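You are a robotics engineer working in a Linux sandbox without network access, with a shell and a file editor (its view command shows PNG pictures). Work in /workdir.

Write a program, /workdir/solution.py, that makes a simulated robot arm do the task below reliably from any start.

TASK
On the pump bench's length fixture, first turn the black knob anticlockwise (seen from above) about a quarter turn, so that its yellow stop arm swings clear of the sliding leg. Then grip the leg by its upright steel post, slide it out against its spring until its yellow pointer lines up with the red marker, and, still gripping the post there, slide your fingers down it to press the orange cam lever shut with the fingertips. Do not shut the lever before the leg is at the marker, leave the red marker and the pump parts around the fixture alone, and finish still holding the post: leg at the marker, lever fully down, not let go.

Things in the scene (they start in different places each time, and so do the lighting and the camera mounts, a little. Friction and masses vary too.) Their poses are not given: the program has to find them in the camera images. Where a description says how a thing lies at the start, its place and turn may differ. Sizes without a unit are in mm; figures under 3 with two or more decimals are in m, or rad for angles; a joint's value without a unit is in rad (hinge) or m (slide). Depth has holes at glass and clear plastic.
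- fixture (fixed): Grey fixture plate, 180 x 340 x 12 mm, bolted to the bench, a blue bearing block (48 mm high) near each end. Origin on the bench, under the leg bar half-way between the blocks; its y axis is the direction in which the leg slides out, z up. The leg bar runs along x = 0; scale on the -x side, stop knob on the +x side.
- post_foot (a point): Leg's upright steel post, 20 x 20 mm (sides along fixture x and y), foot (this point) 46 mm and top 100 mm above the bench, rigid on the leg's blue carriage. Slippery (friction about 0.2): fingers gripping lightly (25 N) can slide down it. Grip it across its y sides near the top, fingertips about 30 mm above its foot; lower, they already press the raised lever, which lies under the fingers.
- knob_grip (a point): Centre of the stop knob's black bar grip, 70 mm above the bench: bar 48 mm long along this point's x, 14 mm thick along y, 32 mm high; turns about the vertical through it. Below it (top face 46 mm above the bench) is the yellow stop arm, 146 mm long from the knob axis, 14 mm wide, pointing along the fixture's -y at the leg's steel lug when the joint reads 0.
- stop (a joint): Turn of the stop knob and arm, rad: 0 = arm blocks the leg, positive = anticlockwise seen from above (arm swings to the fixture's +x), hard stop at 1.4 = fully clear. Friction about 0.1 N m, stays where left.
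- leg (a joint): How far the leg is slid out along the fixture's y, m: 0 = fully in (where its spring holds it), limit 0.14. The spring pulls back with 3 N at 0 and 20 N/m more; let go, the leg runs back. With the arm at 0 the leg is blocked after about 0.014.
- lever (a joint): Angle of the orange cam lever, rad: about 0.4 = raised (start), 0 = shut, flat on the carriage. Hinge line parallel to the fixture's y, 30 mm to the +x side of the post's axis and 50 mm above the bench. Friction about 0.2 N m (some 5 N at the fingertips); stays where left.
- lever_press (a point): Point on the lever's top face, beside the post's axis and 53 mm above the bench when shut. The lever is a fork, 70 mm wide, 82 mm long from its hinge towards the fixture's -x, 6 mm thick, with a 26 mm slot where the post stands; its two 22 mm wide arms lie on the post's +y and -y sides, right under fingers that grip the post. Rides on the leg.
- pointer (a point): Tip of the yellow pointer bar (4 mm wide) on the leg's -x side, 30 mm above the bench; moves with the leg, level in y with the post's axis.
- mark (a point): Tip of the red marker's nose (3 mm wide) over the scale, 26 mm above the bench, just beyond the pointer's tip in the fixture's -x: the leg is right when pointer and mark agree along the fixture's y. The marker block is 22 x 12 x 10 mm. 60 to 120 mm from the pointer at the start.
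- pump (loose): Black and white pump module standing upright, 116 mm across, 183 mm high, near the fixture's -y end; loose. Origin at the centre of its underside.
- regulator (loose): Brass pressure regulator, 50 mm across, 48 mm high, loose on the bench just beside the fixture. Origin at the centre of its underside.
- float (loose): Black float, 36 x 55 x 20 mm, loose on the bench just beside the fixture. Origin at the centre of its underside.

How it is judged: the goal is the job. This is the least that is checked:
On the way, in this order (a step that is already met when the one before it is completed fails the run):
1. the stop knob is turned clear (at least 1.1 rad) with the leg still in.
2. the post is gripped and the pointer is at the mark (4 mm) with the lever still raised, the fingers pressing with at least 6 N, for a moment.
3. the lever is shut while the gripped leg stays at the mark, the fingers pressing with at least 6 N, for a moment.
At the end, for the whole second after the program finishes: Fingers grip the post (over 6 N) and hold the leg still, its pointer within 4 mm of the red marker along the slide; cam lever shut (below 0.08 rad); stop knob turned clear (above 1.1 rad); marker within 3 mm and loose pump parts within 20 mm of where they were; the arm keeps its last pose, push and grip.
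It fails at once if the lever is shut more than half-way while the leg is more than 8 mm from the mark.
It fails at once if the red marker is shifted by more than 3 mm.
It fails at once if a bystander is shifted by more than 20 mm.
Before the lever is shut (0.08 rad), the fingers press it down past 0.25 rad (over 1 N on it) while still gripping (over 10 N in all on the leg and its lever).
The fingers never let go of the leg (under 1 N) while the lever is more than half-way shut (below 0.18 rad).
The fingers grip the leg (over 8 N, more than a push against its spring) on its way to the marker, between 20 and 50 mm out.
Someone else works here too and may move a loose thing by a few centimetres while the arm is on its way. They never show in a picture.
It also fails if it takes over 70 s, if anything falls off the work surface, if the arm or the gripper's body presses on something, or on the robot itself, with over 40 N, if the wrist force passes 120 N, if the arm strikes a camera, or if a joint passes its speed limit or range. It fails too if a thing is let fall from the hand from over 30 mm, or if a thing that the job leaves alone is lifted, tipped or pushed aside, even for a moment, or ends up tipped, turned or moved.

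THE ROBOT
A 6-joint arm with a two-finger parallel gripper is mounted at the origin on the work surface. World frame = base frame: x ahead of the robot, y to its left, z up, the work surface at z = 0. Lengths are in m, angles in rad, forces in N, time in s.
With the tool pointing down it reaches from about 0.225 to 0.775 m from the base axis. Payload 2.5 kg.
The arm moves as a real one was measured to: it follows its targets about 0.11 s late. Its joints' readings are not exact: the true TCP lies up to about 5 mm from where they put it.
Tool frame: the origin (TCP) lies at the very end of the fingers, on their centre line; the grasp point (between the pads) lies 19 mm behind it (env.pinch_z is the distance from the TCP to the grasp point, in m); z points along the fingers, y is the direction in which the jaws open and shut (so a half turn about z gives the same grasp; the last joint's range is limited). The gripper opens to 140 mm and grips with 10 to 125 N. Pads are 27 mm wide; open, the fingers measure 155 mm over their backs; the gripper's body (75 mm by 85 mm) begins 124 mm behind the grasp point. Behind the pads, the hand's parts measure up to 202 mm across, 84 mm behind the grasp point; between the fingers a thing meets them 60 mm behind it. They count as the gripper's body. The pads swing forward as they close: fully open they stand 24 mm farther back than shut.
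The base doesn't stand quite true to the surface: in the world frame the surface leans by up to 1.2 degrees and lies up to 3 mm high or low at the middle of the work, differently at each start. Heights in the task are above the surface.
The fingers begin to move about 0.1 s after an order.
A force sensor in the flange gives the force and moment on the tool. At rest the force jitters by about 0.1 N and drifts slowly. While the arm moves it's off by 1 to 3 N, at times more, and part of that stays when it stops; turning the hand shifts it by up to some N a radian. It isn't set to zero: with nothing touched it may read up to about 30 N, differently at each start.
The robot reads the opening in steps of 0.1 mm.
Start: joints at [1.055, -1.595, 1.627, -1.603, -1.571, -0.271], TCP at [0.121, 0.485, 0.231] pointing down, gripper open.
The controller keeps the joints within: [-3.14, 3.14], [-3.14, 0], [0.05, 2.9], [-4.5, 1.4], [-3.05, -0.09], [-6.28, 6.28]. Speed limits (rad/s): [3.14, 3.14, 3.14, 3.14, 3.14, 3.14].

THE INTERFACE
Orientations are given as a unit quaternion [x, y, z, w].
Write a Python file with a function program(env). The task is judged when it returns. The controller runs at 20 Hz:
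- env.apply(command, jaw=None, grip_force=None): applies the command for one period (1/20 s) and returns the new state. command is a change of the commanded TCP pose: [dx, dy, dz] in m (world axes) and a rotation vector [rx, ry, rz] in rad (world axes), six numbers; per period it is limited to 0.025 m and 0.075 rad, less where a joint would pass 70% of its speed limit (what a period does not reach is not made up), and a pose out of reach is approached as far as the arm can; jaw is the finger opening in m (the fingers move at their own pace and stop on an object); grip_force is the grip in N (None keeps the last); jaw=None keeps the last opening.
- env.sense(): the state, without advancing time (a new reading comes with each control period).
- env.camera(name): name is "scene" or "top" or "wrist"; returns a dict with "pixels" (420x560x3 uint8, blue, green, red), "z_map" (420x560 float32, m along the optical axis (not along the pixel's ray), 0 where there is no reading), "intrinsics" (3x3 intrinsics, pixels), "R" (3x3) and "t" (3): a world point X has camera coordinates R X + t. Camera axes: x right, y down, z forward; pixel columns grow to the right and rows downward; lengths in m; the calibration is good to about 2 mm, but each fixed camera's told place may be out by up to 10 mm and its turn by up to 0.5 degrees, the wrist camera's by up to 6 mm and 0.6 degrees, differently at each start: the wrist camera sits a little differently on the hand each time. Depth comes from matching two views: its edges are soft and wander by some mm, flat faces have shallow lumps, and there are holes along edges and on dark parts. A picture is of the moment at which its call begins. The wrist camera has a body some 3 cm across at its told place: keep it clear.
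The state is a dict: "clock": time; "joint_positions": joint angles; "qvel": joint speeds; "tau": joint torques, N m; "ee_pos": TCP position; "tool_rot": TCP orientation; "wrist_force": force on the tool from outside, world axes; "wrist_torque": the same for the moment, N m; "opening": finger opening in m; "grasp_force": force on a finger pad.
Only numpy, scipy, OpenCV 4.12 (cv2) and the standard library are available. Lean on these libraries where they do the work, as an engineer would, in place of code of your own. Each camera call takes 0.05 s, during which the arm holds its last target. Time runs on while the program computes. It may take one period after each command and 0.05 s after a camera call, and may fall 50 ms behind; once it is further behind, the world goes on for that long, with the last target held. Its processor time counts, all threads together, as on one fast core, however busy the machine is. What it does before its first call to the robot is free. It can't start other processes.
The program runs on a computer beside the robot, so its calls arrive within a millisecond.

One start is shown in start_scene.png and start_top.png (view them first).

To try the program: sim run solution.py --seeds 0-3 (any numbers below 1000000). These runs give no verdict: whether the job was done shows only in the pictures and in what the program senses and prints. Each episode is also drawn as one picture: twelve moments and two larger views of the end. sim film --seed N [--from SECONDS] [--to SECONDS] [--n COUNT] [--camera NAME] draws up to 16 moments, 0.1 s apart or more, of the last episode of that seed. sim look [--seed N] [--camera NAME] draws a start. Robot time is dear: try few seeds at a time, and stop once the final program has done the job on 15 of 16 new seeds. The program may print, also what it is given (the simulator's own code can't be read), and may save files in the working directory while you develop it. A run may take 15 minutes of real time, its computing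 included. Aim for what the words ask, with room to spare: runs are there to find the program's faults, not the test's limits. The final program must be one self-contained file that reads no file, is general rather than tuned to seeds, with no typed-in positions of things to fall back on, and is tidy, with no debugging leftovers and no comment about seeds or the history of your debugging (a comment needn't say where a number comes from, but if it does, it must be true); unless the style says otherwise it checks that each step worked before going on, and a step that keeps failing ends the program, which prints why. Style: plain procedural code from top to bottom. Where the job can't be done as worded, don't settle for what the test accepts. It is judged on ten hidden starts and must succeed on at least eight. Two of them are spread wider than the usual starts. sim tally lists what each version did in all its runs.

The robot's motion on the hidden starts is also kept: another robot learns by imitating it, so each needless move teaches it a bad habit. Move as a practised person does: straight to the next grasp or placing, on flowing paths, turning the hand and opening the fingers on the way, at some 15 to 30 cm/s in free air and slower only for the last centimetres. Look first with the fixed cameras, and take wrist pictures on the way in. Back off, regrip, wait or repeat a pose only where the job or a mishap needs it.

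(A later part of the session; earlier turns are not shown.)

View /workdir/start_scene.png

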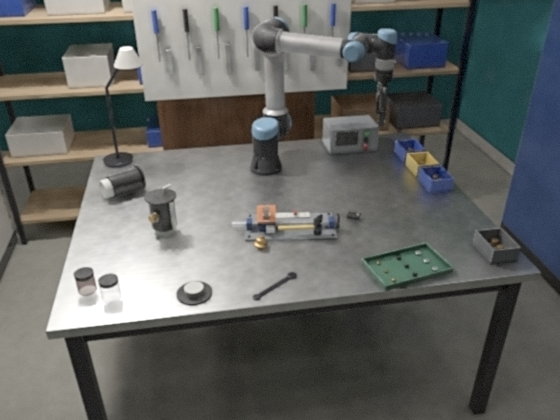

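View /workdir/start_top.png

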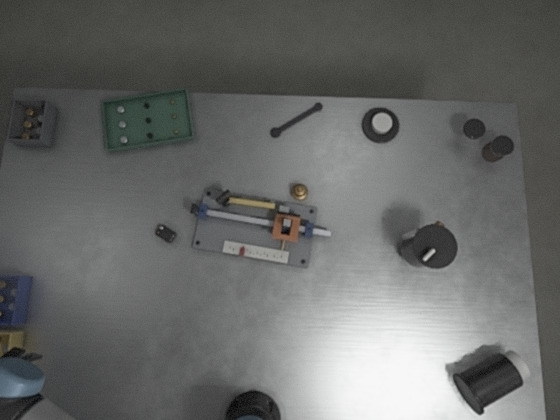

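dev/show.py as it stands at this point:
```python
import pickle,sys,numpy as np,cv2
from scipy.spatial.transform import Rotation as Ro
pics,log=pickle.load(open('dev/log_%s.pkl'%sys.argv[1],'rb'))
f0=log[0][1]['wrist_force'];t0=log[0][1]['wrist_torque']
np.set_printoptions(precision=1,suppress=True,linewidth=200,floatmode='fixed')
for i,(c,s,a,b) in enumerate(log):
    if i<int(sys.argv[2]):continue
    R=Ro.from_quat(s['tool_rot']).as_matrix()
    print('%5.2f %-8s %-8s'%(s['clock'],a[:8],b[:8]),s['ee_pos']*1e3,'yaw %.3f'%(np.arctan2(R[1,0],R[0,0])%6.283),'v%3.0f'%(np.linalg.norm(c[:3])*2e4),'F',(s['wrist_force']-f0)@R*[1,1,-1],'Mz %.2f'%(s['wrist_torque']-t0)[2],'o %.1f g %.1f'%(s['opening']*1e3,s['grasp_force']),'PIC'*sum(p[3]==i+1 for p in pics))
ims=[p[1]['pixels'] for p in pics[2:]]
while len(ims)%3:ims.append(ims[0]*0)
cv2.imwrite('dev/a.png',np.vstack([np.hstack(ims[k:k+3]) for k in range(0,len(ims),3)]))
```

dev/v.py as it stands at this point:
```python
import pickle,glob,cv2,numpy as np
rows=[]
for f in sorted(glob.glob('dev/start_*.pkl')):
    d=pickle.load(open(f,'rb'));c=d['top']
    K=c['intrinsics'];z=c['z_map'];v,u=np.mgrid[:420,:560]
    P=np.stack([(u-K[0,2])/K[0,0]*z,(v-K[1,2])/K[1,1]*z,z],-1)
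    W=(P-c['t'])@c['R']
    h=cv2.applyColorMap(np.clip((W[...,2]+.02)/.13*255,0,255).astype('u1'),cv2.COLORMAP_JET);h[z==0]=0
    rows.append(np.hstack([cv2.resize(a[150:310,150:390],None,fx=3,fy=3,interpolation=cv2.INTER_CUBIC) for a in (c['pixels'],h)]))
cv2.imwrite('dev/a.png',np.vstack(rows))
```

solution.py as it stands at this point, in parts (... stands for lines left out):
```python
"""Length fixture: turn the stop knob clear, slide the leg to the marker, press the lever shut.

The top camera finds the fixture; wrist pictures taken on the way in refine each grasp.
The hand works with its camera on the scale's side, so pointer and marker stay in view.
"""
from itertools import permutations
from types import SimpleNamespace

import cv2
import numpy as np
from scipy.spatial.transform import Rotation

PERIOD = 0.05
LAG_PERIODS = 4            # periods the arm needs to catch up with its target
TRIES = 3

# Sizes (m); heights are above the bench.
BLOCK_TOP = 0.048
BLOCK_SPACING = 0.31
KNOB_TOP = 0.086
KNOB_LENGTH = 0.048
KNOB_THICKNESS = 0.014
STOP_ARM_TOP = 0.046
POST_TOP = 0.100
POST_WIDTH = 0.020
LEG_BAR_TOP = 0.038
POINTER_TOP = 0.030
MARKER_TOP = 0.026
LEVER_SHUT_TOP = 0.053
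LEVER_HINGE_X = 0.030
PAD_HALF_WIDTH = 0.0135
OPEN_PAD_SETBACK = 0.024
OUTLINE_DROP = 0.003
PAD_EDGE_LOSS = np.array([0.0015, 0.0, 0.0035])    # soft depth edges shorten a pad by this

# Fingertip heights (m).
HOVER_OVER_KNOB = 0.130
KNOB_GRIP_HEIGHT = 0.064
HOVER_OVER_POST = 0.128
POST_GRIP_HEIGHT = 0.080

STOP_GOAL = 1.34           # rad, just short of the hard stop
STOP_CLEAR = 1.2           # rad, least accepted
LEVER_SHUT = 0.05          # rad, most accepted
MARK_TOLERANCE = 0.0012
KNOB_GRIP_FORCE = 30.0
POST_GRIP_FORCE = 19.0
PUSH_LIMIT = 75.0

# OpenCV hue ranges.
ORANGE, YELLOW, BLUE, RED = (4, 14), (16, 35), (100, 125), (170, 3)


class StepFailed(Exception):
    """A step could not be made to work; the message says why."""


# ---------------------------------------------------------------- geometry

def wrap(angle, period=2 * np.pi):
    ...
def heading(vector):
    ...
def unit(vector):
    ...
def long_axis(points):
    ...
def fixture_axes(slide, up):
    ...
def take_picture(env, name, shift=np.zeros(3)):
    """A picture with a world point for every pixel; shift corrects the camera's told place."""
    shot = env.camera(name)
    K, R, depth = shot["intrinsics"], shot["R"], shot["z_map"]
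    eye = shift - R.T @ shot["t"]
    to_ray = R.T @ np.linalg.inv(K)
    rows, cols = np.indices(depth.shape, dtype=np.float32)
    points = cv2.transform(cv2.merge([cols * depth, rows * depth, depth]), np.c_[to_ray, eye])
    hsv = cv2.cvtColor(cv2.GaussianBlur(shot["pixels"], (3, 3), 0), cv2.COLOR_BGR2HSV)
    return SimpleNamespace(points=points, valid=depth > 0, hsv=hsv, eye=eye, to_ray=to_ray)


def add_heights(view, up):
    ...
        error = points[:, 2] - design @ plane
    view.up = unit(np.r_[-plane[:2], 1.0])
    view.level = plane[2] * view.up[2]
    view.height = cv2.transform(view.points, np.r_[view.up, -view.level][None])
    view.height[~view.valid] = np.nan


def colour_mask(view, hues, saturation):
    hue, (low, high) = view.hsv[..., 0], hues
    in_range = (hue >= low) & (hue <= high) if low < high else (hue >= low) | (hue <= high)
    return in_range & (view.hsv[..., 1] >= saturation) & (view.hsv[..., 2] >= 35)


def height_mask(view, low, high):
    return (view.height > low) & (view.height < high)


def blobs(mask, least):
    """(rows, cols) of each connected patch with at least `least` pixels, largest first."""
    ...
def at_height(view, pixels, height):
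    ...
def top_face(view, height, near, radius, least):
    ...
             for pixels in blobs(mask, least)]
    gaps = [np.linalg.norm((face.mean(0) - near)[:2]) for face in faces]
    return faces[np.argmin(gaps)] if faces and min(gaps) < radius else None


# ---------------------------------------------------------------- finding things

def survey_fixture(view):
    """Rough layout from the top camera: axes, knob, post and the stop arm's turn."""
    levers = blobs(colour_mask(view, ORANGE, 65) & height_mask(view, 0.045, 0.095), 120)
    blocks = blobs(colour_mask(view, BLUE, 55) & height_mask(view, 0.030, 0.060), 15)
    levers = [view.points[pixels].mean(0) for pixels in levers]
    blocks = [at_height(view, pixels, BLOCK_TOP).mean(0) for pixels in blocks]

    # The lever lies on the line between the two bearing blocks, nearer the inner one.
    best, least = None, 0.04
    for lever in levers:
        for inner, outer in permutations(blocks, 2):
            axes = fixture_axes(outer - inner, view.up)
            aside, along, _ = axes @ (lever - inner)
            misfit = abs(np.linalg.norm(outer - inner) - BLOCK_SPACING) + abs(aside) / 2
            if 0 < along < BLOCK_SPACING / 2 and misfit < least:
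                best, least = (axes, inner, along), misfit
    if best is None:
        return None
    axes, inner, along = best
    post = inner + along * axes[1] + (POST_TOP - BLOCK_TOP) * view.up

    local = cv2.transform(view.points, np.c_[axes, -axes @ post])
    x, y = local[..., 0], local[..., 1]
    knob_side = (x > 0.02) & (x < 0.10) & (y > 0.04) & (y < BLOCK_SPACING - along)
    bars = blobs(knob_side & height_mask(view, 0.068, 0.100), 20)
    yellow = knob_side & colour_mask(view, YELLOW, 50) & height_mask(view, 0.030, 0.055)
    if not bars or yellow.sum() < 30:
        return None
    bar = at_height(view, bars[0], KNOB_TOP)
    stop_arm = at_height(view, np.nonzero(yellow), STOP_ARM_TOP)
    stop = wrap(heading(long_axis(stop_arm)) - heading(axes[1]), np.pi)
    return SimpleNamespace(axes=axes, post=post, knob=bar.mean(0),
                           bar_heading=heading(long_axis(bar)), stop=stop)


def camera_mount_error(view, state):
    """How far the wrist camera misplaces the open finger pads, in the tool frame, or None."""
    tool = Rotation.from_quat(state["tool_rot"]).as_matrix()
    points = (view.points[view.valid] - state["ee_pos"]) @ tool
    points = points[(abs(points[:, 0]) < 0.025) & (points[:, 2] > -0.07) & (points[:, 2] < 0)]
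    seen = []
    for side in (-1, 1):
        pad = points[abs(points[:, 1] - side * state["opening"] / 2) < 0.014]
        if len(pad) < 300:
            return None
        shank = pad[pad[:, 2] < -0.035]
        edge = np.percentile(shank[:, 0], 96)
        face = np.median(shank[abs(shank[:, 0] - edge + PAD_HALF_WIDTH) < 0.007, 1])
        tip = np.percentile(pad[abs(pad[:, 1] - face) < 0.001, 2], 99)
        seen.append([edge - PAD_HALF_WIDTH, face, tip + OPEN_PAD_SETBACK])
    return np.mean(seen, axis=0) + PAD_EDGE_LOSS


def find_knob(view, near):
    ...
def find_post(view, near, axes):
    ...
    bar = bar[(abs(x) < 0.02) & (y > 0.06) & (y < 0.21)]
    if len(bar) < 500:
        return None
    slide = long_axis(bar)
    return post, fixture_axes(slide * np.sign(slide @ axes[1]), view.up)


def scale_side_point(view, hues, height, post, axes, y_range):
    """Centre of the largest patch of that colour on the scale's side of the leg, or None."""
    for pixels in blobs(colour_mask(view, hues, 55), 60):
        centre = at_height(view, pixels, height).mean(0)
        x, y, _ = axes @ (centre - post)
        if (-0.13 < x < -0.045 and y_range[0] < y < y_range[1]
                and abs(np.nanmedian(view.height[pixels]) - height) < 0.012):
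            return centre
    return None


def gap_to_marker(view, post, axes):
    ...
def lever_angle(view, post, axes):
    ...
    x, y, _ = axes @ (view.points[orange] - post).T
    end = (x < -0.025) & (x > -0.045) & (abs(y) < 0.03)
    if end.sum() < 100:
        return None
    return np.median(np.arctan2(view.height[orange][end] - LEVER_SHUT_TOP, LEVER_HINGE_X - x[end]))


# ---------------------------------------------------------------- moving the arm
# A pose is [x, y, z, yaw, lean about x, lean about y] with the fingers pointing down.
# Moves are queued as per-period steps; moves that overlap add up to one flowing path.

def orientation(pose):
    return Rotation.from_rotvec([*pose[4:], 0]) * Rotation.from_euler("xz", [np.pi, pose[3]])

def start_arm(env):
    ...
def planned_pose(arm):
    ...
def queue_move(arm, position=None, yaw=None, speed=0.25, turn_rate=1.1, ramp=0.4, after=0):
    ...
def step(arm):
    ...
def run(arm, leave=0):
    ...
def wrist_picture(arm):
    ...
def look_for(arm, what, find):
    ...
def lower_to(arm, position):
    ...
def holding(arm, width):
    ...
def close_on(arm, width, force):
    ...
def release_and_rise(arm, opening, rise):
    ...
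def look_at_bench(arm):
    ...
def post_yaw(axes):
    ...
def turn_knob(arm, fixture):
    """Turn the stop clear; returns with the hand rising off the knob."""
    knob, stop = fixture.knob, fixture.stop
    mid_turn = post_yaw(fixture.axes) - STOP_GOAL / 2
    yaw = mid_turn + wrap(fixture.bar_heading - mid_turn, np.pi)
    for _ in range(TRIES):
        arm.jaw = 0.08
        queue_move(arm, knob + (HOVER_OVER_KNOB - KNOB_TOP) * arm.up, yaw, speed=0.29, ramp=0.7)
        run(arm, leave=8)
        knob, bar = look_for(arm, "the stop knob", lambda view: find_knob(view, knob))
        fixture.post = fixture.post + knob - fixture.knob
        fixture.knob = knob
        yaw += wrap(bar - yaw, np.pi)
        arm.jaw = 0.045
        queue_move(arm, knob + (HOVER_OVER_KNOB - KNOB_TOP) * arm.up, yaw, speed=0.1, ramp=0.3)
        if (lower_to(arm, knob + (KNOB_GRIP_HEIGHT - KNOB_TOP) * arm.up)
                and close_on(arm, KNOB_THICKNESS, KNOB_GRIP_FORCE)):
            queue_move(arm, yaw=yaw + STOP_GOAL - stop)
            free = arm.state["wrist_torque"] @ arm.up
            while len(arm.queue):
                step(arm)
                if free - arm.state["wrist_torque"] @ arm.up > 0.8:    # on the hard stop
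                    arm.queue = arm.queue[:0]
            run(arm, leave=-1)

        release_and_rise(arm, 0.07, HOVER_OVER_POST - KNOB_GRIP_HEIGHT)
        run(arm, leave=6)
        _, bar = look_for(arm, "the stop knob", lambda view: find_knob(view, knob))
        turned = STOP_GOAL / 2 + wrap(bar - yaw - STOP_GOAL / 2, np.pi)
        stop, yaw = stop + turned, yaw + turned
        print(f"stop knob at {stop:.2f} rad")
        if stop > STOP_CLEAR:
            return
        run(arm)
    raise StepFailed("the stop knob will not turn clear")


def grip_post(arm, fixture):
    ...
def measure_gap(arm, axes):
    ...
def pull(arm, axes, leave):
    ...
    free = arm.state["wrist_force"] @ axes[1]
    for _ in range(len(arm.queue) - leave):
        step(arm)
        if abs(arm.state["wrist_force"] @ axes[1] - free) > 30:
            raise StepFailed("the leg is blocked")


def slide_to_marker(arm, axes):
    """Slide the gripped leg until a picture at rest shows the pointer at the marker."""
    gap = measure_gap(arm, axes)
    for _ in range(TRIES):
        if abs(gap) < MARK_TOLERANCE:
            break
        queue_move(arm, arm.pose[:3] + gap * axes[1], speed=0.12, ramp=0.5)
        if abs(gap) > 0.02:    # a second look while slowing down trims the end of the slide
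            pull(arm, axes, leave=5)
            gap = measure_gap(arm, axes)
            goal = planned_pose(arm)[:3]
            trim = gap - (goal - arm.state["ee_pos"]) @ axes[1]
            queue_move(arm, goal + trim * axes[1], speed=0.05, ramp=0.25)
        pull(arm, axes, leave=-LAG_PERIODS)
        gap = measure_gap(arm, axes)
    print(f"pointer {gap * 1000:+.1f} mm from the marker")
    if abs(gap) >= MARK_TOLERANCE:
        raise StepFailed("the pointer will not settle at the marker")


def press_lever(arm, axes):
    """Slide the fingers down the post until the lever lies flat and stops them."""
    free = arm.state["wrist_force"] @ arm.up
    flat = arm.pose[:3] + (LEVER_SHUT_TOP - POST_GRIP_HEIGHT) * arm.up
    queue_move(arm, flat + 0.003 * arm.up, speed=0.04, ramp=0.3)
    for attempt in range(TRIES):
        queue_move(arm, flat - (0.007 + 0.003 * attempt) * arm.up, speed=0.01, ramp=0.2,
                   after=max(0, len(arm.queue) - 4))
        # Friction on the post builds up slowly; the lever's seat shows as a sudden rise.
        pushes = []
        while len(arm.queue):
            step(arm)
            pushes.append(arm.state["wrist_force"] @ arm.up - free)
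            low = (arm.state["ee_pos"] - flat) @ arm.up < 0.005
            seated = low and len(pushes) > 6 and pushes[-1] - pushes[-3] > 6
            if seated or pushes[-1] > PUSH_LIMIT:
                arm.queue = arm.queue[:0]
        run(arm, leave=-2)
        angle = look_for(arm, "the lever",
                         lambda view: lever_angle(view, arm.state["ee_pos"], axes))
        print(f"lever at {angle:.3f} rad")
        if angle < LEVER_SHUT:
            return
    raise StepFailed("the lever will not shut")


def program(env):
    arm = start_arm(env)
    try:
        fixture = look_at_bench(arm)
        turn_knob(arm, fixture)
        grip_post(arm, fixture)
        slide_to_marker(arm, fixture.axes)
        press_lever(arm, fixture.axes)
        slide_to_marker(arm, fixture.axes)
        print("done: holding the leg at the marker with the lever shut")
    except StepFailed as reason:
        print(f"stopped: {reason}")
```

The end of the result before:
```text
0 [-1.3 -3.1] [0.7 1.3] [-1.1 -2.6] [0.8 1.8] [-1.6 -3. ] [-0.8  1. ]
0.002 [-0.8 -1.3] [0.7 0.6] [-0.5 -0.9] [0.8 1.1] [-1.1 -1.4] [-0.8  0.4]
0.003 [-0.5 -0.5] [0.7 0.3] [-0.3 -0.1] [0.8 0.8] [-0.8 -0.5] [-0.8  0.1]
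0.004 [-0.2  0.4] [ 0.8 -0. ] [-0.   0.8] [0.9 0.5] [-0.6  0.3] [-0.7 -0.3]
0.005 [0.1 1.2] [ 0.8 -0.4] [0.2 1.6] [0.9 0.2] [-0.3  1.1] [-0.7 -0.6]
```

```bash
cd /workdir; sed -i 's/^OUTLINE_DROP = 0.003$/OUTLINE_DROP = 0.0035/' solution.py; rm dev/log_*; cat solution.py dev/tail.py > dev/logged.py; sim run dev/logged.py --seeds 3-8 | grep -v drawn
cat > dev/sum.py <<'E'
import sys;sys.path.insert(0,'/workdir')
import pickle,glob
from solution import *
np.set_printoptions(precision=1,suppress=True,linewidth=200)
class E:
    def __init__(s,c):s.c=c
    def camera(s,n):return s.c
for f in sorted(glob.glob('dev/log_*.pkl')):
    pics,log=pickle.load(open(f,'rb'))
    t=take_picture(E(pics[0][1]),'top');add_heights(t,np.array([0,0,1.]));F=survey_fixture(t)
    err=camera_mount_error(take_picture(E(pics[1][1]),'w'),pics[1][2])
    def view(i):
        v=take_picture(E(pics[i][1]),'w',-Rotation.from_quat(pics[i][2]['tool_rot']).apply(err));add_heights(v,t.up);return v
    v=view(4);ax=F.axes;post=find_post(v,F.post+find_knob(view(2),F.knob)[0]-F.knob,ax);ax=post[1]
    la=[lever_angle(v,*post)]+[lever_angle(view(i),pics[i][2]['ee_pos'],ax) for i in (5,7)]
    Fo=np.array([s['wrist_force'] for c,s,a,b in log]);g=np.array([s['grasp_force'] for c,s,a,b in log]);A=np.array([a for c,s,a,b in log]);B=np.array([b for c,s,a,b in log])
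    k=np.nonzero((A=='turn_knob')&(g>5))[0];sl=A=='slide_to_marker'
    cl=np.array([s['clock'] for c,s,a,b in log])
    print(f[8:],'pics',len(pics),'err',err*1e3,'stop0 %.2f'%F.stop,'topoff',(find_knob(view(2),F.knob)[0]-F.knob)*1e3,'knobF %.0f'%np.linalg.norm(Fo[k]-Fo[k[0]-2],axis=1).max(),'gmin %.0f'%g[sl].min(),'lever',np.round(la,2).tolist(),
      'press %.1fmm'%((pics[7][2]['ee_pos']-log[-1][1]['ee_pos'])@t.up*1e3),'push %.0f'%(Fo[-1]-Fo[sl][0])[2],'maxdt %.2f'%np.diff(cl).max(),'cmd-act',(log[0][1]['ee_pos']+sum(c[:3] for c,*_ in log)-log[-1][1]['ee_pos'])*1e3)
E
python3 dev/sum.py
```

```text
seed 3: ran (13.4 s)
  peaks (forces smoothed over 0.04 s; joint_speed as a share of its limit): {'wrist_N': 64.0, 'joint_speed': 0.4}
  printed:
    stop knob at 1.33 rad
    pointer +0.6 mm from the marker
    lever at -0.007 rad
    pointer -0.0 mm from the marker
    done: holding the leg at the marker with the lever shut
    log -0.0387
seed 4: ran (14.2 s)
  peaks (forces smoothed over 0.04 s; joint_speed as a share of its limit): {'wrist_N': 64.63, 'joint_speed': 0.34}
  printed:
    stop knob at 1.33 rad
    pointer +1.1 mm from the marker
    lever at -0.006 rad
    pointer +0.1 mm from the marker
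    done: holding the leg at the marker with the lever shut
    log -0.0769
seed 5: ran (15.95 s)
  peaks (forces smoothed over 0.04 s; joint_speed as a share of its limit): {'wrist_N': 72.07, 'joint_speed': 0.37}
  printed:
    stop knob at 0.72 rad
    stop knob at 1.34 rad
    pointer +0.6 mm from the marker
    lever at -0.006 rad
    pointer -0.0 mm from the marker
    done: holding the leg at the marker with the lever shut
    log 0.0150
seed 6: ran (1.6 s)
  peaks (forces smoothed over 0.04 s; joint_speed as a share of its limit): {'wrist_N': 0.02, 'joint_speed': 0.0}
  printed:
    stopped: the top camera cannot find the fixture
    log -0.0675
seed 7: ran (13.7 s)
  peaks (forces smoothed over 0.04 s; joint_speed as a share of its limit): {'wrist_N': 60.19, 'joint_speed': 0.33}
  printed:
    stop knob at 1.32 rad
    pointer +1.0 mm from the marker
    lever at -0.003 rad
    pointer +0.0 mm from the marker
    done: holding the leg at the marker with the lever shut
    log -0.0871
seed 8: ran (13.65 s)
  peaks (forces smoothed over 0.04 s; joint_speed as a share of its limit): {'wrist_N': 63.92, 'joint_speed': 0.43}
  printed:
    stop knob at 1.33 rad
    pointer +0.2 mm from the marker
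    lever at -0.008 rad
    pointer +0.1 mm from the marker
    done: holding the leg at the marker with the lever shut
    log -0.0000
6 run
-0.0000.pkl pics 11 err [ 0.9 -2.3 -0.6] stop0 0.05 topoff [-0.9  9.1 -4.4] knobF 4 gmin 20 lever [0.4, 0.4, 0.4] press 29.3mm push 59 maxdt 0.15 cmd-act [-2.9  1.5 -4.1]
-0.0387.pkl pics 11 err [ 2.5 -0.1 -3.1] stop0 0.04 topoff [-1.   5.2 -2.9] knobF 9 gmin 20 lever [0.4, 0.4, 0.4] press 28.1mm push 57 maxdt 0.15 cmd-act [-2.4  2.2 -4.4]
Traceback (most recent call last):
  File "/workdir/dev/sum.py", line 14, in <module>
    v=view(4);ax=F.axes;post=find_post(v,F.post+find_knob(view(2),F.knob)[0]-F.knob,ax);ax=post[1]
                 ^^^^^^
AttributeError: 'NoneType' object has no attribute 'axes'
```

```bash
cd /workdir; python3 dev/show.py 0.0150 55 | head -75; cat > dev/t.py <<'E'
import sys;sys.path.insert(0,'/workdir')
import pickle,glob
from solution import *
class E:
    def __init__(s,c):s.c=c
    def camera(s,n):return s.c
rows=[]
for f in sorted(glob.glob('dev/log_*.pkl')):
    pics,log=pickle.load(open(f,'rb'))
    t=take_picture(E(pics[0][1]),'top');add_heights(t,np.array([0,0,1.]));print(f,t.up,t.level,survey_fixture(t) is None)
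    m=np.zeros((420,560,3),'u1')
    m[colour_mask(t,ORANGE,65)&height_mask(t,.045,.095)]=(0,100,255);m[colour_mask(t,BLUE,55)&height_mask(t,.03,.06)]=(255,0,0);m[colour_mask(t,YELLOW,50)&height_mask(t,.03,.055)]=(0,255,255)
    rows.append(cv2.resize(np.hstack([pics[0][1]['pixels'][140:300,100:400],m[140:300,100:400]]),None,fx=2,fy=2))
cv2.imwrite('dev/a.png',np.vstack(rows))
E
python3 dev/t.py
```

View /workdir/dev/a.png

```text
 2.95 turn_kno lower_to [558.6  87.5 112.1] yaw 2.309 v120 F [-1.3 -0.5  0.8] Mz -0.41 o 45.0 g 0.0 
 3.00 turn_kno lower_to [558.7  87.4 106.4] yaw 2.307 v120 F [-2.2 -1.8  0.4] Mz -0.41 o 45.0 g 0.0 
 3.05 turn_kno lower_to [558.8  87.5 100.6] yaw 2.307 v120 F [-0.8 -1.6 -0.7] Mz -0.42 o 45.0 g 0.0 
 3.10 turn_kno lower_to [558.8  87.7  94.6] yaw 2.307 v120 F [ 0.1 -1.4  0.7] Mz -0.44 o 45.0 g 0.0 
 3.15 turn_kno lower_to [558.8  87.7  88.6] yaw 2.307 v117 F [-1.1 -2.3  0.5] Mz -0.41 o 45.0 g 0.0 
 3.20 turn_kno lower_to [558.7  87.9  82.7] yaw 2.307 v106 F [-1.8 -1.3  1.2] Mz -0.42 o 45.0 g 0.0 
 3.25 turn_kno lower_to [558.7  87.9  77.1] yaw 2.307 v 86 F [ 0.1 -1.5  1.1] Mz -0.44 o 45.0 g 0.0 
 3.30 turn_kno lower_to [558.6  88.0  72.0] yaw 2.307 v 60 F [-0.4 -1.5  1.8] Mz -0.42 o 45.0 g 0.0 
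 3.35 turn_kno lower_to [558.6  88.1  67.9] yaw 2.307 v 34 F [-0.5 -1.0  0.0] Mz -0.42 o 45.0 g 0.0 
 3.40 turn_kno lower_to [558.5  88.1  65.0] yaw 2.307 v 14 F [-0.8 -1.7 -0.9] Mz -0.42 o 45.0 g 0.0 
 3.45 turn_kno lower_to [558.5  88.2  63.2] yaw 2.307 v  3 F [-0.7 -2.2 -0.6] Mz -0.41 o 45.0 g 0.0 
 3.50 turn_kno close_on [558.5  88.2  62.2] yaw 2.307 v  0 F [-1.1 -1.5 -1.1] Mz -0.41 o 45.0 g 0.0 
 3.55 turn_kno close_on [558.6  88.2  61.9] yaw 2.307 v  0 F [-1.1 -1.7 -0.8] Mz -0.42 o 45.0 g 0.0 
 3.60 turn_kno close_on [558.6  88.2  61.8] yaw 2.307 v  0 F [-0.4 -1.6 -0.5] Mz -0.43 o 35.1 g 0.0 
 3.65 turn_kno close_on [558.7  88.2  61.8] yaw 2.307 v  0 F [-0.5 -1.3 -0.6] Mz -0.43 o 22.7 g 0.0 
 3.70 turn_kno close_on [558.9  88.3  61.9] yaw 2.307 v  0 F [ 0.5 -0.3  2.4] Mz -0.16 o 12.6 g 31.6 
 3.75 turn_kno close_on [558.8  88.3  61.9] yaw 2.307 v  0 F [-0.4  0.1  1.6] Mz -0.18 o 12.6 g 31.6 
 3.80 turn_kno step     [558.8  88.4  61.9] yaw 2.307 v  0 F [-0.4 -0.2  1.3] Mz -0.21 o 12.6 g 31.6 
 3.85 turn_kno step     [558.9  88.4  61.9] yaw 2.308 v  0 F [-0.5 -0.8  1.0] Mz -0.24 o 12.6 g 31.5 
 3.90 turn_kno step     [558.8  88.4  61.9] yaw 2.311 v  0 F [-0.0 -0.2  0.7] Mz -0.39 o 12.6 g 31.3 
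 3.95 turn_kno step     [558.8  88.4  61.9] yaw 2.320 v  0 F [ 0.3 -0.8  1.5] Mz -0.57 o 12.6 g 31.3 
 4.00 turn_kno step     [558.8  88.3  61.9] yaw 2.337 v  0 F [-0.5  0.3  1.4] Mz -0.55 o 12.6 g 31.4 
 4.05 turn_kno step     [558.8  88.3  61.9] yaw 2.365 v  0 F [-1.0  0.0  2.5] Mz -0.56 o 12.6 g 31.4 
 4.10 turn_kno step     [558.8  88.3  61.9] yaw 2.402 v  0 F [ 0.2 -0.8  2.4] Mz -0.60 o 12.6 g 31.4 
 4.15 turn_kno step     [558.8  88.3  61.9] yaw 2.446 v  0 F [-0.0 -1.4  1.5] Mz -0.63 o 12.6 g 31.4 
 4.20 turn_kno step     [558.8  88.3  61.9] yaw 2.496 v  0 F [ 0.2 -1.7  2.4] Mz -0.68 o 12.6 g 31.4 
 4.25 turn_kno step     [558.8  88.3  61.9] yaw 2.547 v  0 F [ 0.2 -0.5  2.9] Mz -0.73 o 12.6 g 31.4 
 4.30 turn_kno step     [558.8  88.3  61.9] yaw 2.599 v  0 F [ 1.1 -2.4  3.2] Mz -0.76 o 12.6 g 31.5 
 4.35 turn_kno step     [558.7  88.3  61.9] yaw 2.652 v  0 F [-0.1 -1.1  3.4] Mz -0.79 o 12.6 g 31.5 
 4.40 turn_kno step     [558.7  88.2  61.9] yaw 2.705 v  0 F [-0.9 -1.7  3.2] Mz -0.80 o 12.6 g 31.5 
 4.45 turn_kno step     [558.7  88.2  61.9] yaw 2.758 v  0 F [ 0.6 -0.9  3.5] Mz -0.87 o 12.6 g 31.5 
 4.50 turn_kno step     [558.7  88.2  61.9] yaw 2.811 v  0 F [ 0.8 -2.2  2.4] Mz -0.90 o 12.6 g 31.5 
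 4.55 turn_kno step     [558.7  88.2  61.9] yaw 2.863 v  0 F [ 1.1 -4.0  2.8] Mz -0.96 o 12.6 g 31.5 
 4.60 turn_kno step     [558.7  88.1  61.9] yaw 2.916 v  0 F [ 0.4 -3.2  2.6] Mz -1.01 o 12.6 g 31.5 
 4.65 turn_kno run      [558.7  88.1  61.9] yaw 2.967 v  0 F [ 0.4 -2.5  2.0] Mz -0.99 o 12.6 g 31.5 
 4.70 turn_kno release_ [558.7  88.1  61.9] yaw 2.998 v  0 F [ 1.0 -3.7  3.0] Mz -1.04 o 12.6 g 31.5 
 4.75 turn_kno release_ [558.7  88.1  61.9] yaw 3.012 v  0 F [ 1.2 -3.1  2.7] Mz -1.02 o 12.6 g 31.5 
 4.80 turn_kno release_ [558.6  88.2  61.8] yaw 3.018 v  0 F [ 0.0 -2.6 -0.7] Mz -0.93 o 22.5 g 0.0 
 4.85 turn_kno run      [558.7  88.2  61.8] yaw 3.020 v 10 F [ 0.2 -2.5 -0.3] Mz -0.94 o 35.0 g 0.0 
 4.90 turn_kno run      [558.6  88.2  62.0] yaw 3.021 v 42 F [ 0.1 -2.3 -0.6] Mz -0.95 o 47.4 g 0.0 
 4.95 turn_kno run      [558.5  88.2  62.9] yaw 3.021 v 91 F [ 0.7 -1.9 -1.0] Mz -0.96 o 59.9 g 0.0 
 5.00 turn_kno run      [558.4  88.1  65.6] yaw 3.021 v141 F [ 0.9 -2.2 -1.7] Mz -0.94 o 69.3 g 0.0 
 5.05 turn_kno run      [558.4  88.0  70.2] yaw 3.021 v173 F [ 0.8 -1.3 -2.2] Mz -0.94 o 70.0 g 0.0 
 5.10 turn_kno run      [558.4  87.9  77.0] yaw 3.022 v183 F [-0.0 -0.4 -1.6] Mz -0.95 o 70.0 g 0.0 PIC
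 5.20 turn_kno run      [559.1  87.7  90.8] yaw 3.022 v183 F [ 0.0 -2.4 -0.0] Mz -0.94 o 70.0 g 0.0 
 5.25 turn_kno run      [558.7  87.6  96.3] yaw 3.022 v173 F [ 0.2 -2.1 -1.2] Mz -0.93 o 70.0 g 0.0 
 5.30 turn_kno run      [558.7  87.4 103.5] yaw 3.022 v141 F [-0.8 -3.2 -2.2] Mz -0.95 o 70.0 g 0.0 
 5.35 turn_kno run      [558.8  87.3 111.1] yaw 3.022 v 91 F [-0.0 -1.5 -0.5] Mz -0.95 o 70.0 g 0.0 
 5.40 turn_kno run      [559.0  87.2 117.6] yaw 3.022 v 42 F [-0.0 -2.2 -0.4] Mz -0.96 o 70.0 g 0.0 
 5.45 turn_kno run      [559.1  87.1 122.0] yaw 3.022 v 10 F [-0.2 -2.7 -0.8] Mz -0.94 o 70.0 g 0.0 
 5.50 turn_kno run      [559.1  87.1 124.4] yaw 3.022 v  0 F [-0.2 -2.9  0.1] Mz -0.96 o 70.0 g 0.0 
 5.55 turn_kno run      [559.0  87.1 125.3] yaw 3.022 v  1 F [-0.7 -3.1 -0.9] Mz -0.94 o 70.0 g 0.0 
 5.60 turn_kno run      [558.9  87.1 125.7] yaw 3.021 v  2 F [-0.6 -3.2 -0.8] Mz -0.94 o 78.8 g 0.0 
 5.65 turn_kno run      [558.8  87.1 125.8] yaw 3.021 v  3 F [ 0.2 -3.2 -1.4] Mz -0.96 o 79.9 g 0.0 
 5.70 turn_kno run      [558.8  87.0 125.9] yaw 3.021 v  4 F [-0.6 -3.4 -1.1] Mz -0.94 o 80.0 g 0.0 
 5.75 turn_kno run      [558.7  87.1 126.1] yaw 3.020 v  5 F [-0.6 -3.0 -0.7] Mz -0.93 o 80.0 g 0.0 PIC
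 5.85 turn_kno lower_to [558.8  87.1 126.4] yaw 3.018 v  6 F [-0.5 -3.6 -0.1] Mz -0.94 o 80.0 g 0.0 
 5.90 turn_kno lower_to [558.7  87.0 126.5] yaw 3.017 v  5 F [-0.3 -3.2 -0.6] Mz -0.93 o 80.0 g 0.0 
 5.95 turn_kno lower_to [558.7  86.9 126.7] yaw 3.014 v 10 F [-0.1 -2.9 -0.6] Mz -0.94 o 70.1 g 0.0 
 6.00 turn_kno lower_to [558.6  86.8 126.6] yaw 3.010 v 29 F [-0.3 -2.9 -0.0] Mz -0.93 o 57.7 g 0.0 
 6.05 turn_kno lower_to [558.4  86.6 126.0] yaw 3.005 v 56 F [-1.0 -2.5 -0.2] Mz -0.90 o 46.3 g 0.0 
 6.10 turn_kno lower_to [558.3  86.5 124.3] yaw 3.000 v 84 F [ 0.6 -2.4  0.6] Mz -0.94 o 45.0 g 0.0 
 6.15 turn_kno lower_to [558.3  86.4 121.4] yaw 2.997 v105 F [ 0.3 -2.5  1.0] Mz -0.93 o 45.0 g 0.0 
 6.20 turn_kno lower_to [558.2  86.4 117.4] yaw 2.996 v117 F [ 0.8 -3.2  0.7] Mz -0.93 o 45.0 g 0.0 
 6.25 turn_kno lower_to [558.1  86.6 112.4] yaw 2.995 v120 F [ 0.2 -2.4 -0.0] Mz -0.93 o 45.0 g 0.0 
 6.30 turn_kno lower_to [558.1  86.6 106.7] yaw 2.995 v120 F [ 1.2 -2.8  0.1] Mz -0.93 o 45.0 g 0.0 
 6.35 turn_kno lower_to [558.0  86.7 100.8] yaw 2.994 v120 F [-0.6 -3.2 -0.3] Mz -0.92 o 45.0 g 0.0 
 6.40 turn_kno lower_to [558.0  86.8  94.8] yaw 2.994 v120 F [ 0.5 -2.2 -0.5] Mz -0.93 o 45.0 g 0.0 
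 6.45 turn_kno lower_to [558.0  86.9  88.9] yaw 2.994 v117 F [-0.2 -2.8 -0.6] Mz -0.92 o 45.0 g 0.0 
 6.50 turn_kno lower_to [558.0  87.0  82.9] yaw 2.994 v106 F [-1.5 -2.7 -0.3] Mz -0.89 o 45.0 g 0.0 
 6.55 turn_kno lower_to [557.9  87.2  77.3] yaw 2.994 v 86 F [ 0.5 -3.2 -0.5] Mz -0.94 o 45.0 g 0.0 
 6.60 turn_kno lower_to [557.8  87.2  72.2] yaw 2.994 v 60 F [-0.0 -2.2 -1.1] Mz -0.91 o 45.0 g 0.0 
 6.65 turn_kno lower_to [557.8  87.3  68.1] yaw 2.994 v 34 F [-1.2 -2.4  0.0] Mz -0.91 o 45.0 g 0.0 
 6.70 turn_kno lower_to [557.7  87.4  65.2] yaw 2.994 v 14 F [-0.0 -2.2  0.6] Mz -0.91 o 45.0 g 0.0 
 6.75 turn_kno lower_to [557.7  87.4  63.4] yaw 2.994 v  3 F [-0.5 -3.6  0.0] Mz -0.92 o 45.0 g 0.0 
dev/log_-0.0000.pkl [0.00901383 0.00142882 0.99995835] 0.007068873644478581 False
dev/log_-0.0387.pkl [-1.75487117e-02 -6.06359772e-04  9.99845826e-01] -0.012334640569111526 False
dev/log_-0.0675.pkl [0.01359689 0.0032714  0.99990221] 0.014840336631897679 True
dev/log_-0.0769.pkl [0.01506305 0.00300315 0.99988204] 0.0030739250724916034 False
dev/log_-0.0871.pkl [-0.01494965 -0.01495964  0.99977633] -0.01067132414524945 False
dev/log_0.0150.pkl [ 0.00156258 -0.01776855  0.99984091] -0.003020279745512467 False
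Traceback (most recent call last):
  File "/workdir/dev/show.py", line 9, in <module>
    print('%5.2f %-8s %-8s'%(s['clock'],a[:8],b[:8]),s['ee_pos']*1e3,'yaw %.3f'%(np.arctan2(R[1,0],R[0,0])%6.283),'v%3.0f'%(np.linalg.norm(c[:3])*2e4),'F',(s['wrist_force']-f0)@R*[1,1,-1],'Mz %.2f'%(s['wrist_torque']-t0)[2],'o %.1f g %.1f'%(s['opening']*1e3,s['grasp_force']),'PIC'*sum(p[3]==i+1 for p in pics))
    ~~~~~^^^^^^^^^^^^^^^^^^^^^^^^^^^^^^^^^^^^^^^^^^^^^^^^^^^^^^^^^^^^^^^^^^^^^^^^^^^^^^^^^^^^^^^^^^^^^^^^^^^^^^^^^^^^^^^^^^^^^^^^^^^^^^^^^^^^^^^^^^^^^^^^^^^^^^^^^^^^^^^^^^^^^^^^^^^^^^^^^^^^^^^^^^^^^^^^^^^^^^^^^^^^^^^^^^^^^^^^^^^^^^^^^^^^^^^^^^^^^^^^^^^^^^^^^^^^^^^^^^^^^^^^^^^^^^^^^^^^^^^^^^^^^^^^^^^^^^^^^^^^^^
BrokenPipeError: [Errno 32] Broken pipe
```

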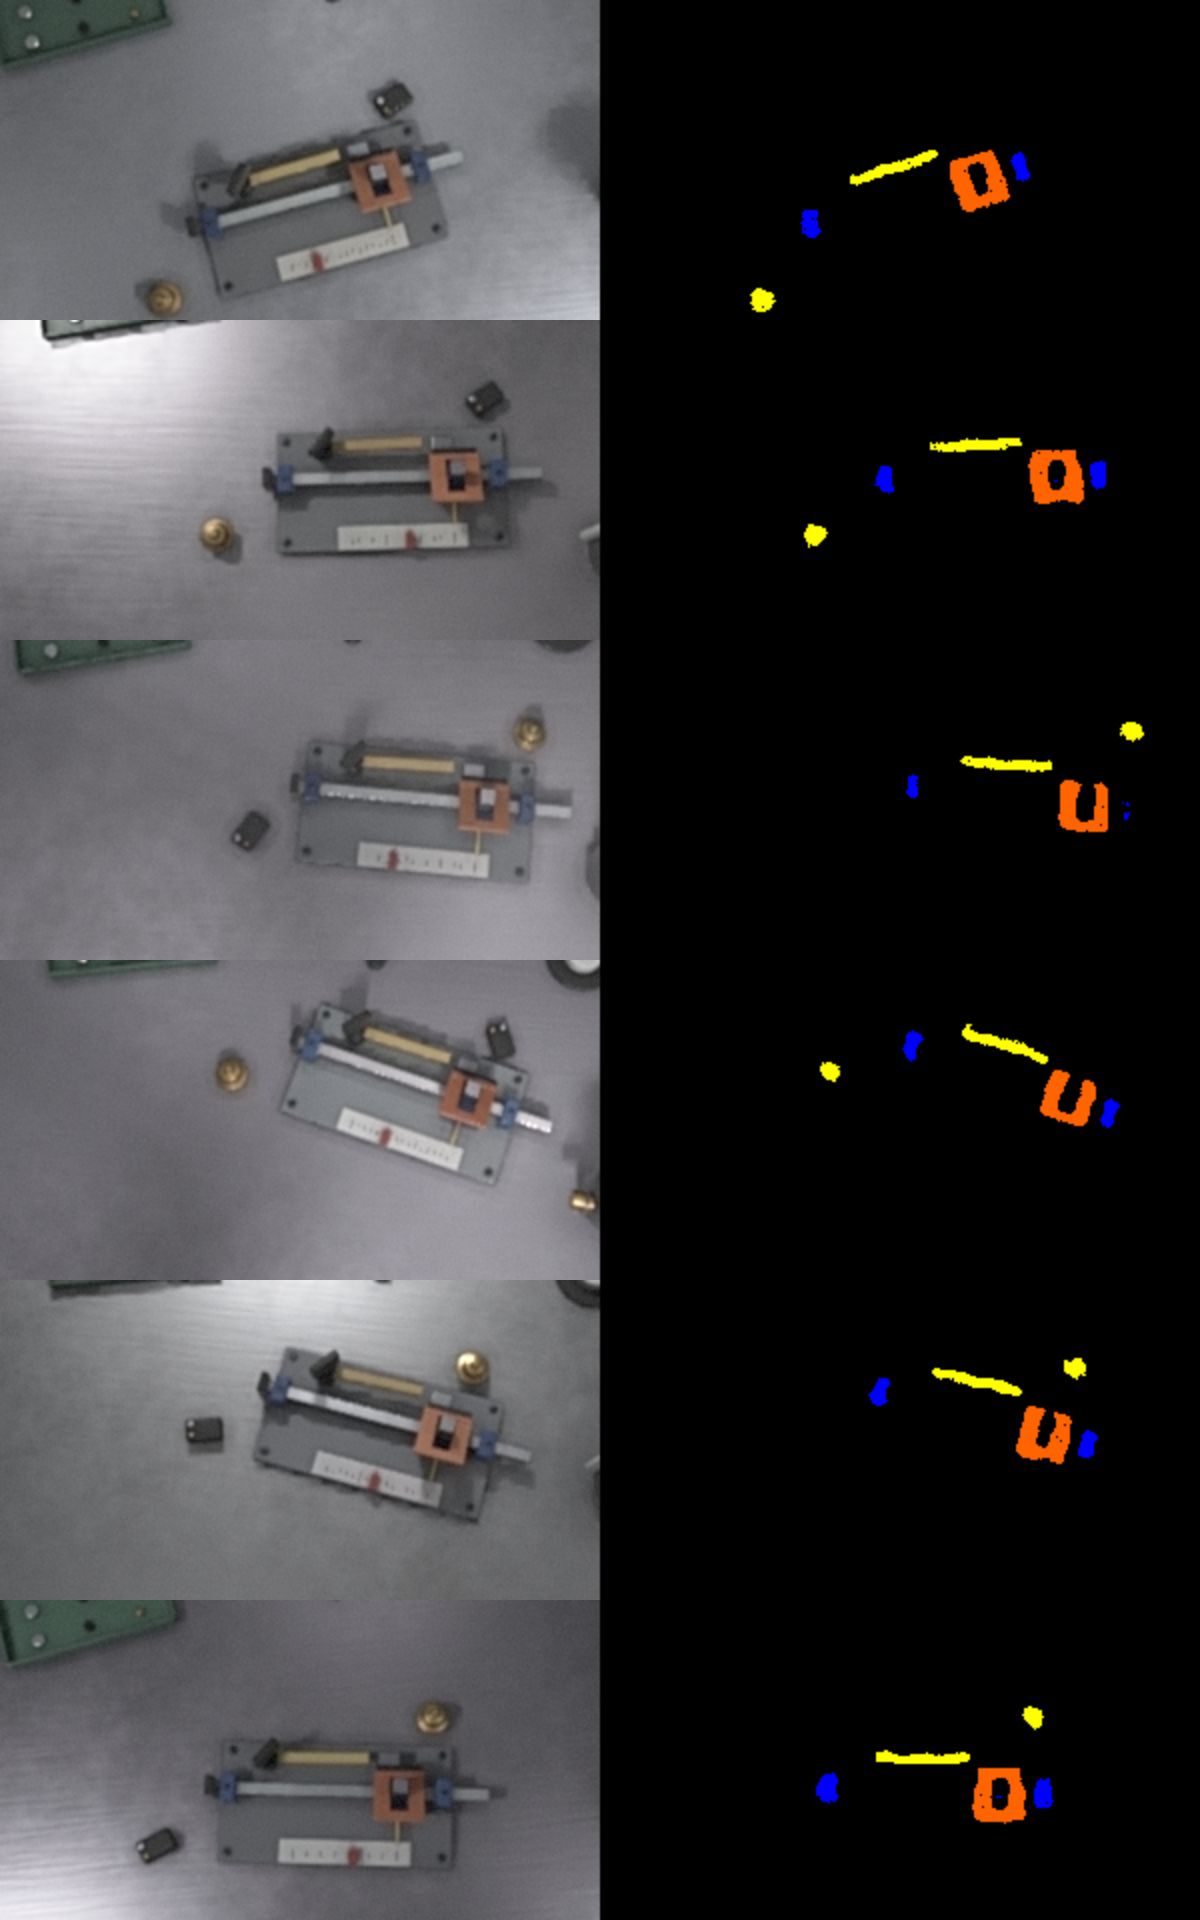

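```bash
cd /workdir; python3 - <<'E'
s=open('solution.py').read()
def r(a,b):
    global s
    assert s.count(a)==1,a
    s=s.replace(a,b)
def between(a,b,new):
    global s
    i=s.index(a);j=s.index(b,i);s=s[:i]+new+s[j:]
r("from itertools import permutations\n","")
r("BLOCK_TOP = 0.048\nBLOCK_SPACING = 0.31\n","")
r("STOP_ARM_TOP = 0.046\n","STOP_ARM_TOP = 0.046\n")
between("# OpenCV hue ranges.","class StepFailed",'''REDNESS, YELLOWNESS = 1, 2    # Lab channels

# The fixture's shape in its own frame, for recognising it: x range, y range, height.
POST_Y = -0.09
FIXTURE_SHAPE = [
    (-0.110, 0.070, -0.170, 0.170, 0.012),                     # plate
    (-0.010, 0.010, -0.220, 0.185, LEG_BAR_TOP),               # leg bar
    (-0.018, 0.018, -0.166, -0.144, 0.048),                    # bearing blocks
    (-0.018, 0.018, 0.144, 0.166, 0.048),
    (0.036, 0.050, -0.046, 0.100, STOP_ARM_TOP),               # stop arm
    (0.030, 0.056, 0.087, 0.113, KNOB_TOP),                    # knob
    (-0.046, 0.030, POST_Y - 0.035, POST_Y + 0.035, 0.068),    # lever
    (-0.010, 0.010, POST_Y - 0.010, POST_Y + 0.010, POST_TOP),
]
MAP_CELL = 0.006
MAP_CORNER, MAP_SIZE = np.array([0.05, -0.75]), (165, 250)    # covers the arm's reach ahead


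''')
r('''    hsv = cv2.cvtColor(cv2.GaussianBlur(shot["pixels"], (3, 3), 0), cv2.COLOR_BGR2HSV)
    return SimpleNamespace(points=points, valid=depth > 0, hsv=hsv, eye=eye, to_ray=to_ray)
''','''    return SimpleNamespace(pixels=shot["pixels"], points=points, valid=depth > 0,
                           eye=eye, to_ray=to_ray)
''')
between("def colour_mask","def height_mask","")
between("def survey_fixture","def camera_mount_error",'''def match_fixture(view):
    """Origin and axes at which the fixture's shape best fits the bench's height map, or None."""
    raised = height_mask(view, 0.006, 0.12)
    cells = np.round((view.points[raised][:, :2] - MAP_CORNER) / MAP_CELL).astype(int)
    inside = ((cells >= 0) & (cells < MAP_SIZE)).all(1)
    heights = np.zeros(MAP_SIZE, np.float32)
    np.maximum.at(heights, tuple(cells[inside].T), view.height[raised][inside])

    half = round(0.225 / MAP_CELL)
    x, y = (np.indices((2 * half + 1,) * 2) - half) * MAP_CELL
    shape = np.zeros(x.shape, np.float32)
    for x0, x1, y0, y1, height in FIXTURE_SHAPE:
        shape[(x >= x0) & (x <= x1) & (y >= y0) & (y <= y1)] = height
    heights, shape = (cv2.GaussianBlur(image, (0, 0), 1.5) for image in (heights, shape))

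    def fit(degrees):
        turn = cv2.getRotationMatrix2D((half, half), degrees, 1)
        scores = cv2.matchTemplate(heights, cv2.warpAffine(shape, turn, shape.shape), cv2.TM_CCORR)
        _, score, _, (col, row) = cv2.minMaxLoc(scores)
        window = heights[row:row + len(shape), col:col + len(shape)]
        return score / (cv2.norm(window) * cv2.norm(shape) + 1e-9), degrees, row, col

    coarse = max(fit(degrees) for degrees in range(0, 360, 8))[1]
    score, degrees, row, col = max(fit(coarse + offset) for offset in range(-6, 7, 2))
    if score < 0.7:
        return None
    origin = np.r_[MAP_CORNER + (np.array([row, col]) + half) * MAP_CELL, 0]
    origin[2] = (view.level - origin @ view.up) / view.up[2]
    slide = Rotation.from_euler("z", degrees, degrees=True).apply([0, 1, 0])
    return origin, fixture_axes(slide, view.up)


def survey_fixture(view):
    """Rough layout from the top camera's depth: axes, post, knob and the stop's turn, or None."""
    match = match_fixture(view)
    if match is None:
        return None
    origin, axes = match
    x, y, _ = cv2.split(cv2.transform(view.points, np.c_[axes, -axes @ origin]))
    mid_span = (y > POST_Y + 0.06) & (y < 0.13)
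    knob_side = mid_span & (x > 0.02) & (x < 0.09)
    parts = []
    for region, top, below, least in ((mid_span & (abs(x) < 0.02), LEG_BAR_TOP, 0.013, 100),
                                      (knob_side & (y < 0.07), STOP_ARM_TOP, 0.017, 60),
                                      (knob_side, KNOB_TOP, 0.018, 20)):
        found = blobs(region & height_mask(view, top - below, top + 0.012), least)
        if not found:
            return None
        parts.append(at_height(view, found[0], top))
    leg_bar, stop_arm, knob_bar = parts
    slide = long_axis(leg_bar)
    axes = fixture_axes(slide * np.sign(slide @ axes[1]), view.up)
    knob = knob_bar.mean(0)
    return SimpleNamespace(axes=axes, post=origin + [0, POST_Y, POST_TOP] @ axes, knob=knob,
                           bar_heading=heading(long_axis(knob_bar)),
                           stop=wrap(heading(long_axis(stop_arm)) - heading(axes[1]), np.pi))


''')
between("def scale_side_point","# ---------------------------------------------------------------- moving",'''def colour_spot(view, post, axes, channel, height, x_range, y_range):
    """Fixture y, from the post, of the most coloured patch in a level window, or None."""
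    cell = 0.0005
    corner = post + [x_range[0], y_range[0], view.level + height - post @ view.up] @ axes
    to_pixels = np.linalg.solve(view.to_ray, np.c_[cell * axes[1], cell * axes[0], corner - view.eye])
    size = round(np.ptp(y_range) / cell), round(np.ptp(x_range) / cell)
    window = cv2.warpPerspective(view.pixels, to_pixels, size,
                                 flags=cv2.INTER_LINEAR | cv2.WARP_INVERSE_MAP)
    colour = cv2.cvtColor(window, cv2.COLOR_BGR2Lab)[..., channel].astype(np.float32)
    colour = cv2.GaussianBlur(colour - np.median(colour), (0, 0), 1.5)
    found = blobs(colour > max(colour.max() / 2, 5), 120)
    return y_range[0] + cell * found[0][1].mean() if found else None


def gap_to_marker(view, post, axes):
    """How much further out the leg must go for the pointer to meet the marker, or None."""
    pointer = colour_spot(view, post, axes, YELLOWNESS, POINTER_TOP, (-0.075, -0.052), (-0.02, 0.02))
    marker = colour_spot(view, post, axes, REDNESS, MARKER_TOP, (-0.115, -0.075), (-0.06, 0.15))
    return None if pointer is None or marker is None else marker - pointer


def lever_angle(view, post, axes):
    """The lever's angle from the height of its two arms near their free end, or None."""
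    level = height_mask(view, 0.04, 0.10)
    x, y, _ = axes @ (view.points[level] - post).T
    arms = (x > -0.042) & (x < -0.025) & (abs(y) > 0.018) & (abs(y) < 0.030)
    if arms.sum() < 100:
        return None
    rise = view.height[level][arms] - LEVER_SHUT_TOP
    return np.median(np.arctan2(rise, LEVER_HINGE_X - x[arms]))


''')
between('''            free = arm.state["wrist_torque"] @ arm.up''','''            run(arm, leave=-1)''','''            twists = []
            while len(arm.queue):
                step(arm)
                twists.append(arm.state["wrist_torque"] @ arm.up)
                if len(twists) > 10 and twists[-4] - twists[-1] > 0.6:    # met the hard stop
                    arm.queue = arm.queue[:0]
''')
r("PUSH_LIMIT = 75.0","PUSH_LIMIT = 85.0")
r("MARK_TOLERANCE = 0.0012","MARK_TOLERANCE = 0.0016")
r("(0.007 + 0.003 * attempt)","(0.010 + 0.003 * attempt)")
open('solution.py','w').write(s)
E
cat > dev/t.py <<'E'
import sys;sys.path.insert(0,'/workdir')
import pickle,glob,time
from solution import *
import solution
np.set_printoptions(precision=1,suppress=True,linewidth=200)
cv2.setNumThreads(1)
class E:
    def __init__(s,c):s.c=c
    def camera(s,n):return s.c
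tops=[(f,pickle.load(open(f,'rb'))['top']) for f in sorted(glob.glob('dev/start_*'))]
for f in sorted(glob.glob('dev/log_*.pkl')):
    tops+=[(f,p[1]) for p in pickle.load(open(f,'rb'))[0] if p[0]=='top']
for f,c in tops:
    t=take_picture(E(c),'top');add_heights(t,np.array([0,0,1.]));t0=time.perf_counter();F=survey_fixture(t);dt=time.perf_counter()-t0
    print(f,'%.0fms'%(dt*1e3),F and ('%.3f'%heading(F.axes[0]),F.axes@(F.knob-F.post)*1e3,'stop %.3f'%F.stop))
for f in sorted(glob.glob('dev/log_*.pkl')):
    pics,log=pickle.load(open(f,'rb'))
    if not log:continue
    t=take_picture(E(pics[0][1]),'top');add_heights(t,np.array([0,0,1.]));F=survey_fixture(t)
    err=camera_mount_error(take_picture(E(pics[1][1]),'w'),pics[1][2])
    def view(i):
        v=take_picture(E(pics[i][1]),'w',-Rotation.from_quat(pics[i][2]['tool_rot']).apply(err));add_heights(v,t.up);return v
    near=F.post+find_knob(view(2),F.knob)[0]-F.knob
    v=view(-7);post,ax=find_post(v,near,F.axes)
    # stop angle at the start, from the wrist picture
    v2=view(2);k=find_knob(v2,F.knob)[0];hsv=cv2.cvtColor(v2.pixels,cv2.COLOR_BGR2HSV)
    P=at_height(v2,blobs((hsv[...,0]>16)&(hsv[...,0]<35)&(hsv[...,1]>60)&height_mask(v2,.042,.05),50)[0],.046)
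    print(f,'post est err',(post-near)*1e3,'yaw diff %.3f'%(heading(ax[0])-heading(F.axes[0])),'stop top %.3f wrist %.3f'%(F.stop,wrap(heading(P.mean(0)-k)-heading(ax[1]),np.pi)),np.array([gap_to_marker(view(i),pics[i][2]['ee_pos'],ax)*1e3 for i in(-6,-5,-4,-1)]),[round(float(lever_angle(view(i),pics[i][2]['ee_pos'],ax)),3) for i in(-6,-4,-1)],len(pics))
E
sed -i 's/view(-7)/view(-6)/; s/in(-6,-5,-4,-1)/in(-5,-4,-3,-1)/; s/in(-6,-4,-1)/in(-5,-3,-1)/' dev/t.py
sed 's/^    if score < 0.7:/    print("score %.2f"%score,end=" ")\n&/' solution.py > dev/solution.py; sed -i "s#'/workdir')#'/workdir/dev')#" dev/t.py; python3 dev/t.py; rm dev/solution.py
```

```text
score 0.96 dev/start_218517469.pkl 18ms ('-0.251', array([ 35.7, 183.2, -14. ]), 'stop 0.058')
score 0.97 dev/start_218517483.pkl 17ms ('0.027', array([ 36.2, 190.7, -14. ]), 'stop 0.055')
score 0.96 dev/start_218517492.pkl 17ms ('-0.315', array([ 34.9, 188.1, -14. ]), 'stop 0.063')
score 0.96 dev/start_218517511.pkl 17ms ('0.271', array([ 37.4, 187.9, -14. ]), 'stop -0.002')
score 0.96 dev/log_-0.0000.pkl 17ms ('0.132', array([ 32.9, 187.8, -14. ]), 'stop 0.076')
score 0.97 dev/log_-0.0387.pkl 17ms ('0.022', array([ 36. , 190.8, -14. ]), 'stop 0.058')
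score 0.96 dev/log_-0.0675.pkl 17ms ('-0.057', array([ 39.7, 184.3, -14. ]), 'stop 0.025')
score 0.96 dev/log_-0.0675.pkl 17ms ('-0.040', array([ 39.6, 183.7, -14. ]), 'stop -0.009')
score 0.97 dev/log_-0.0675.pkl 17ms ('-0.069', array([ 41.3, 186.4, -14. ]), 'stop 0.035')
score 0.96 dev/log_-0.0769.pkl 17ms ('-0.250', array([ 36.3, 184.8, -14. ]), 'stop 0.034')
score 0.96 dev/log_-0.0871.pkl 17ms ('-0.180', array([ 31.9, 189. , -14. ]), 'stop 0.058')
score 0.96 dev/log_0.0150.pkl 17ms ('-0.125', array([ 38.4, 189. , -14. ]), 'stop 0.015')
score 0.96 
Traceback (most recent call last):
  File "/workdir/dev/t.py", line 24, in <module>
    v=view(-6);post,ax=find_post(v,near,F.axes)
               ^^^^^^^
TypeError: cannot unpack non-iterable NoneType object
```

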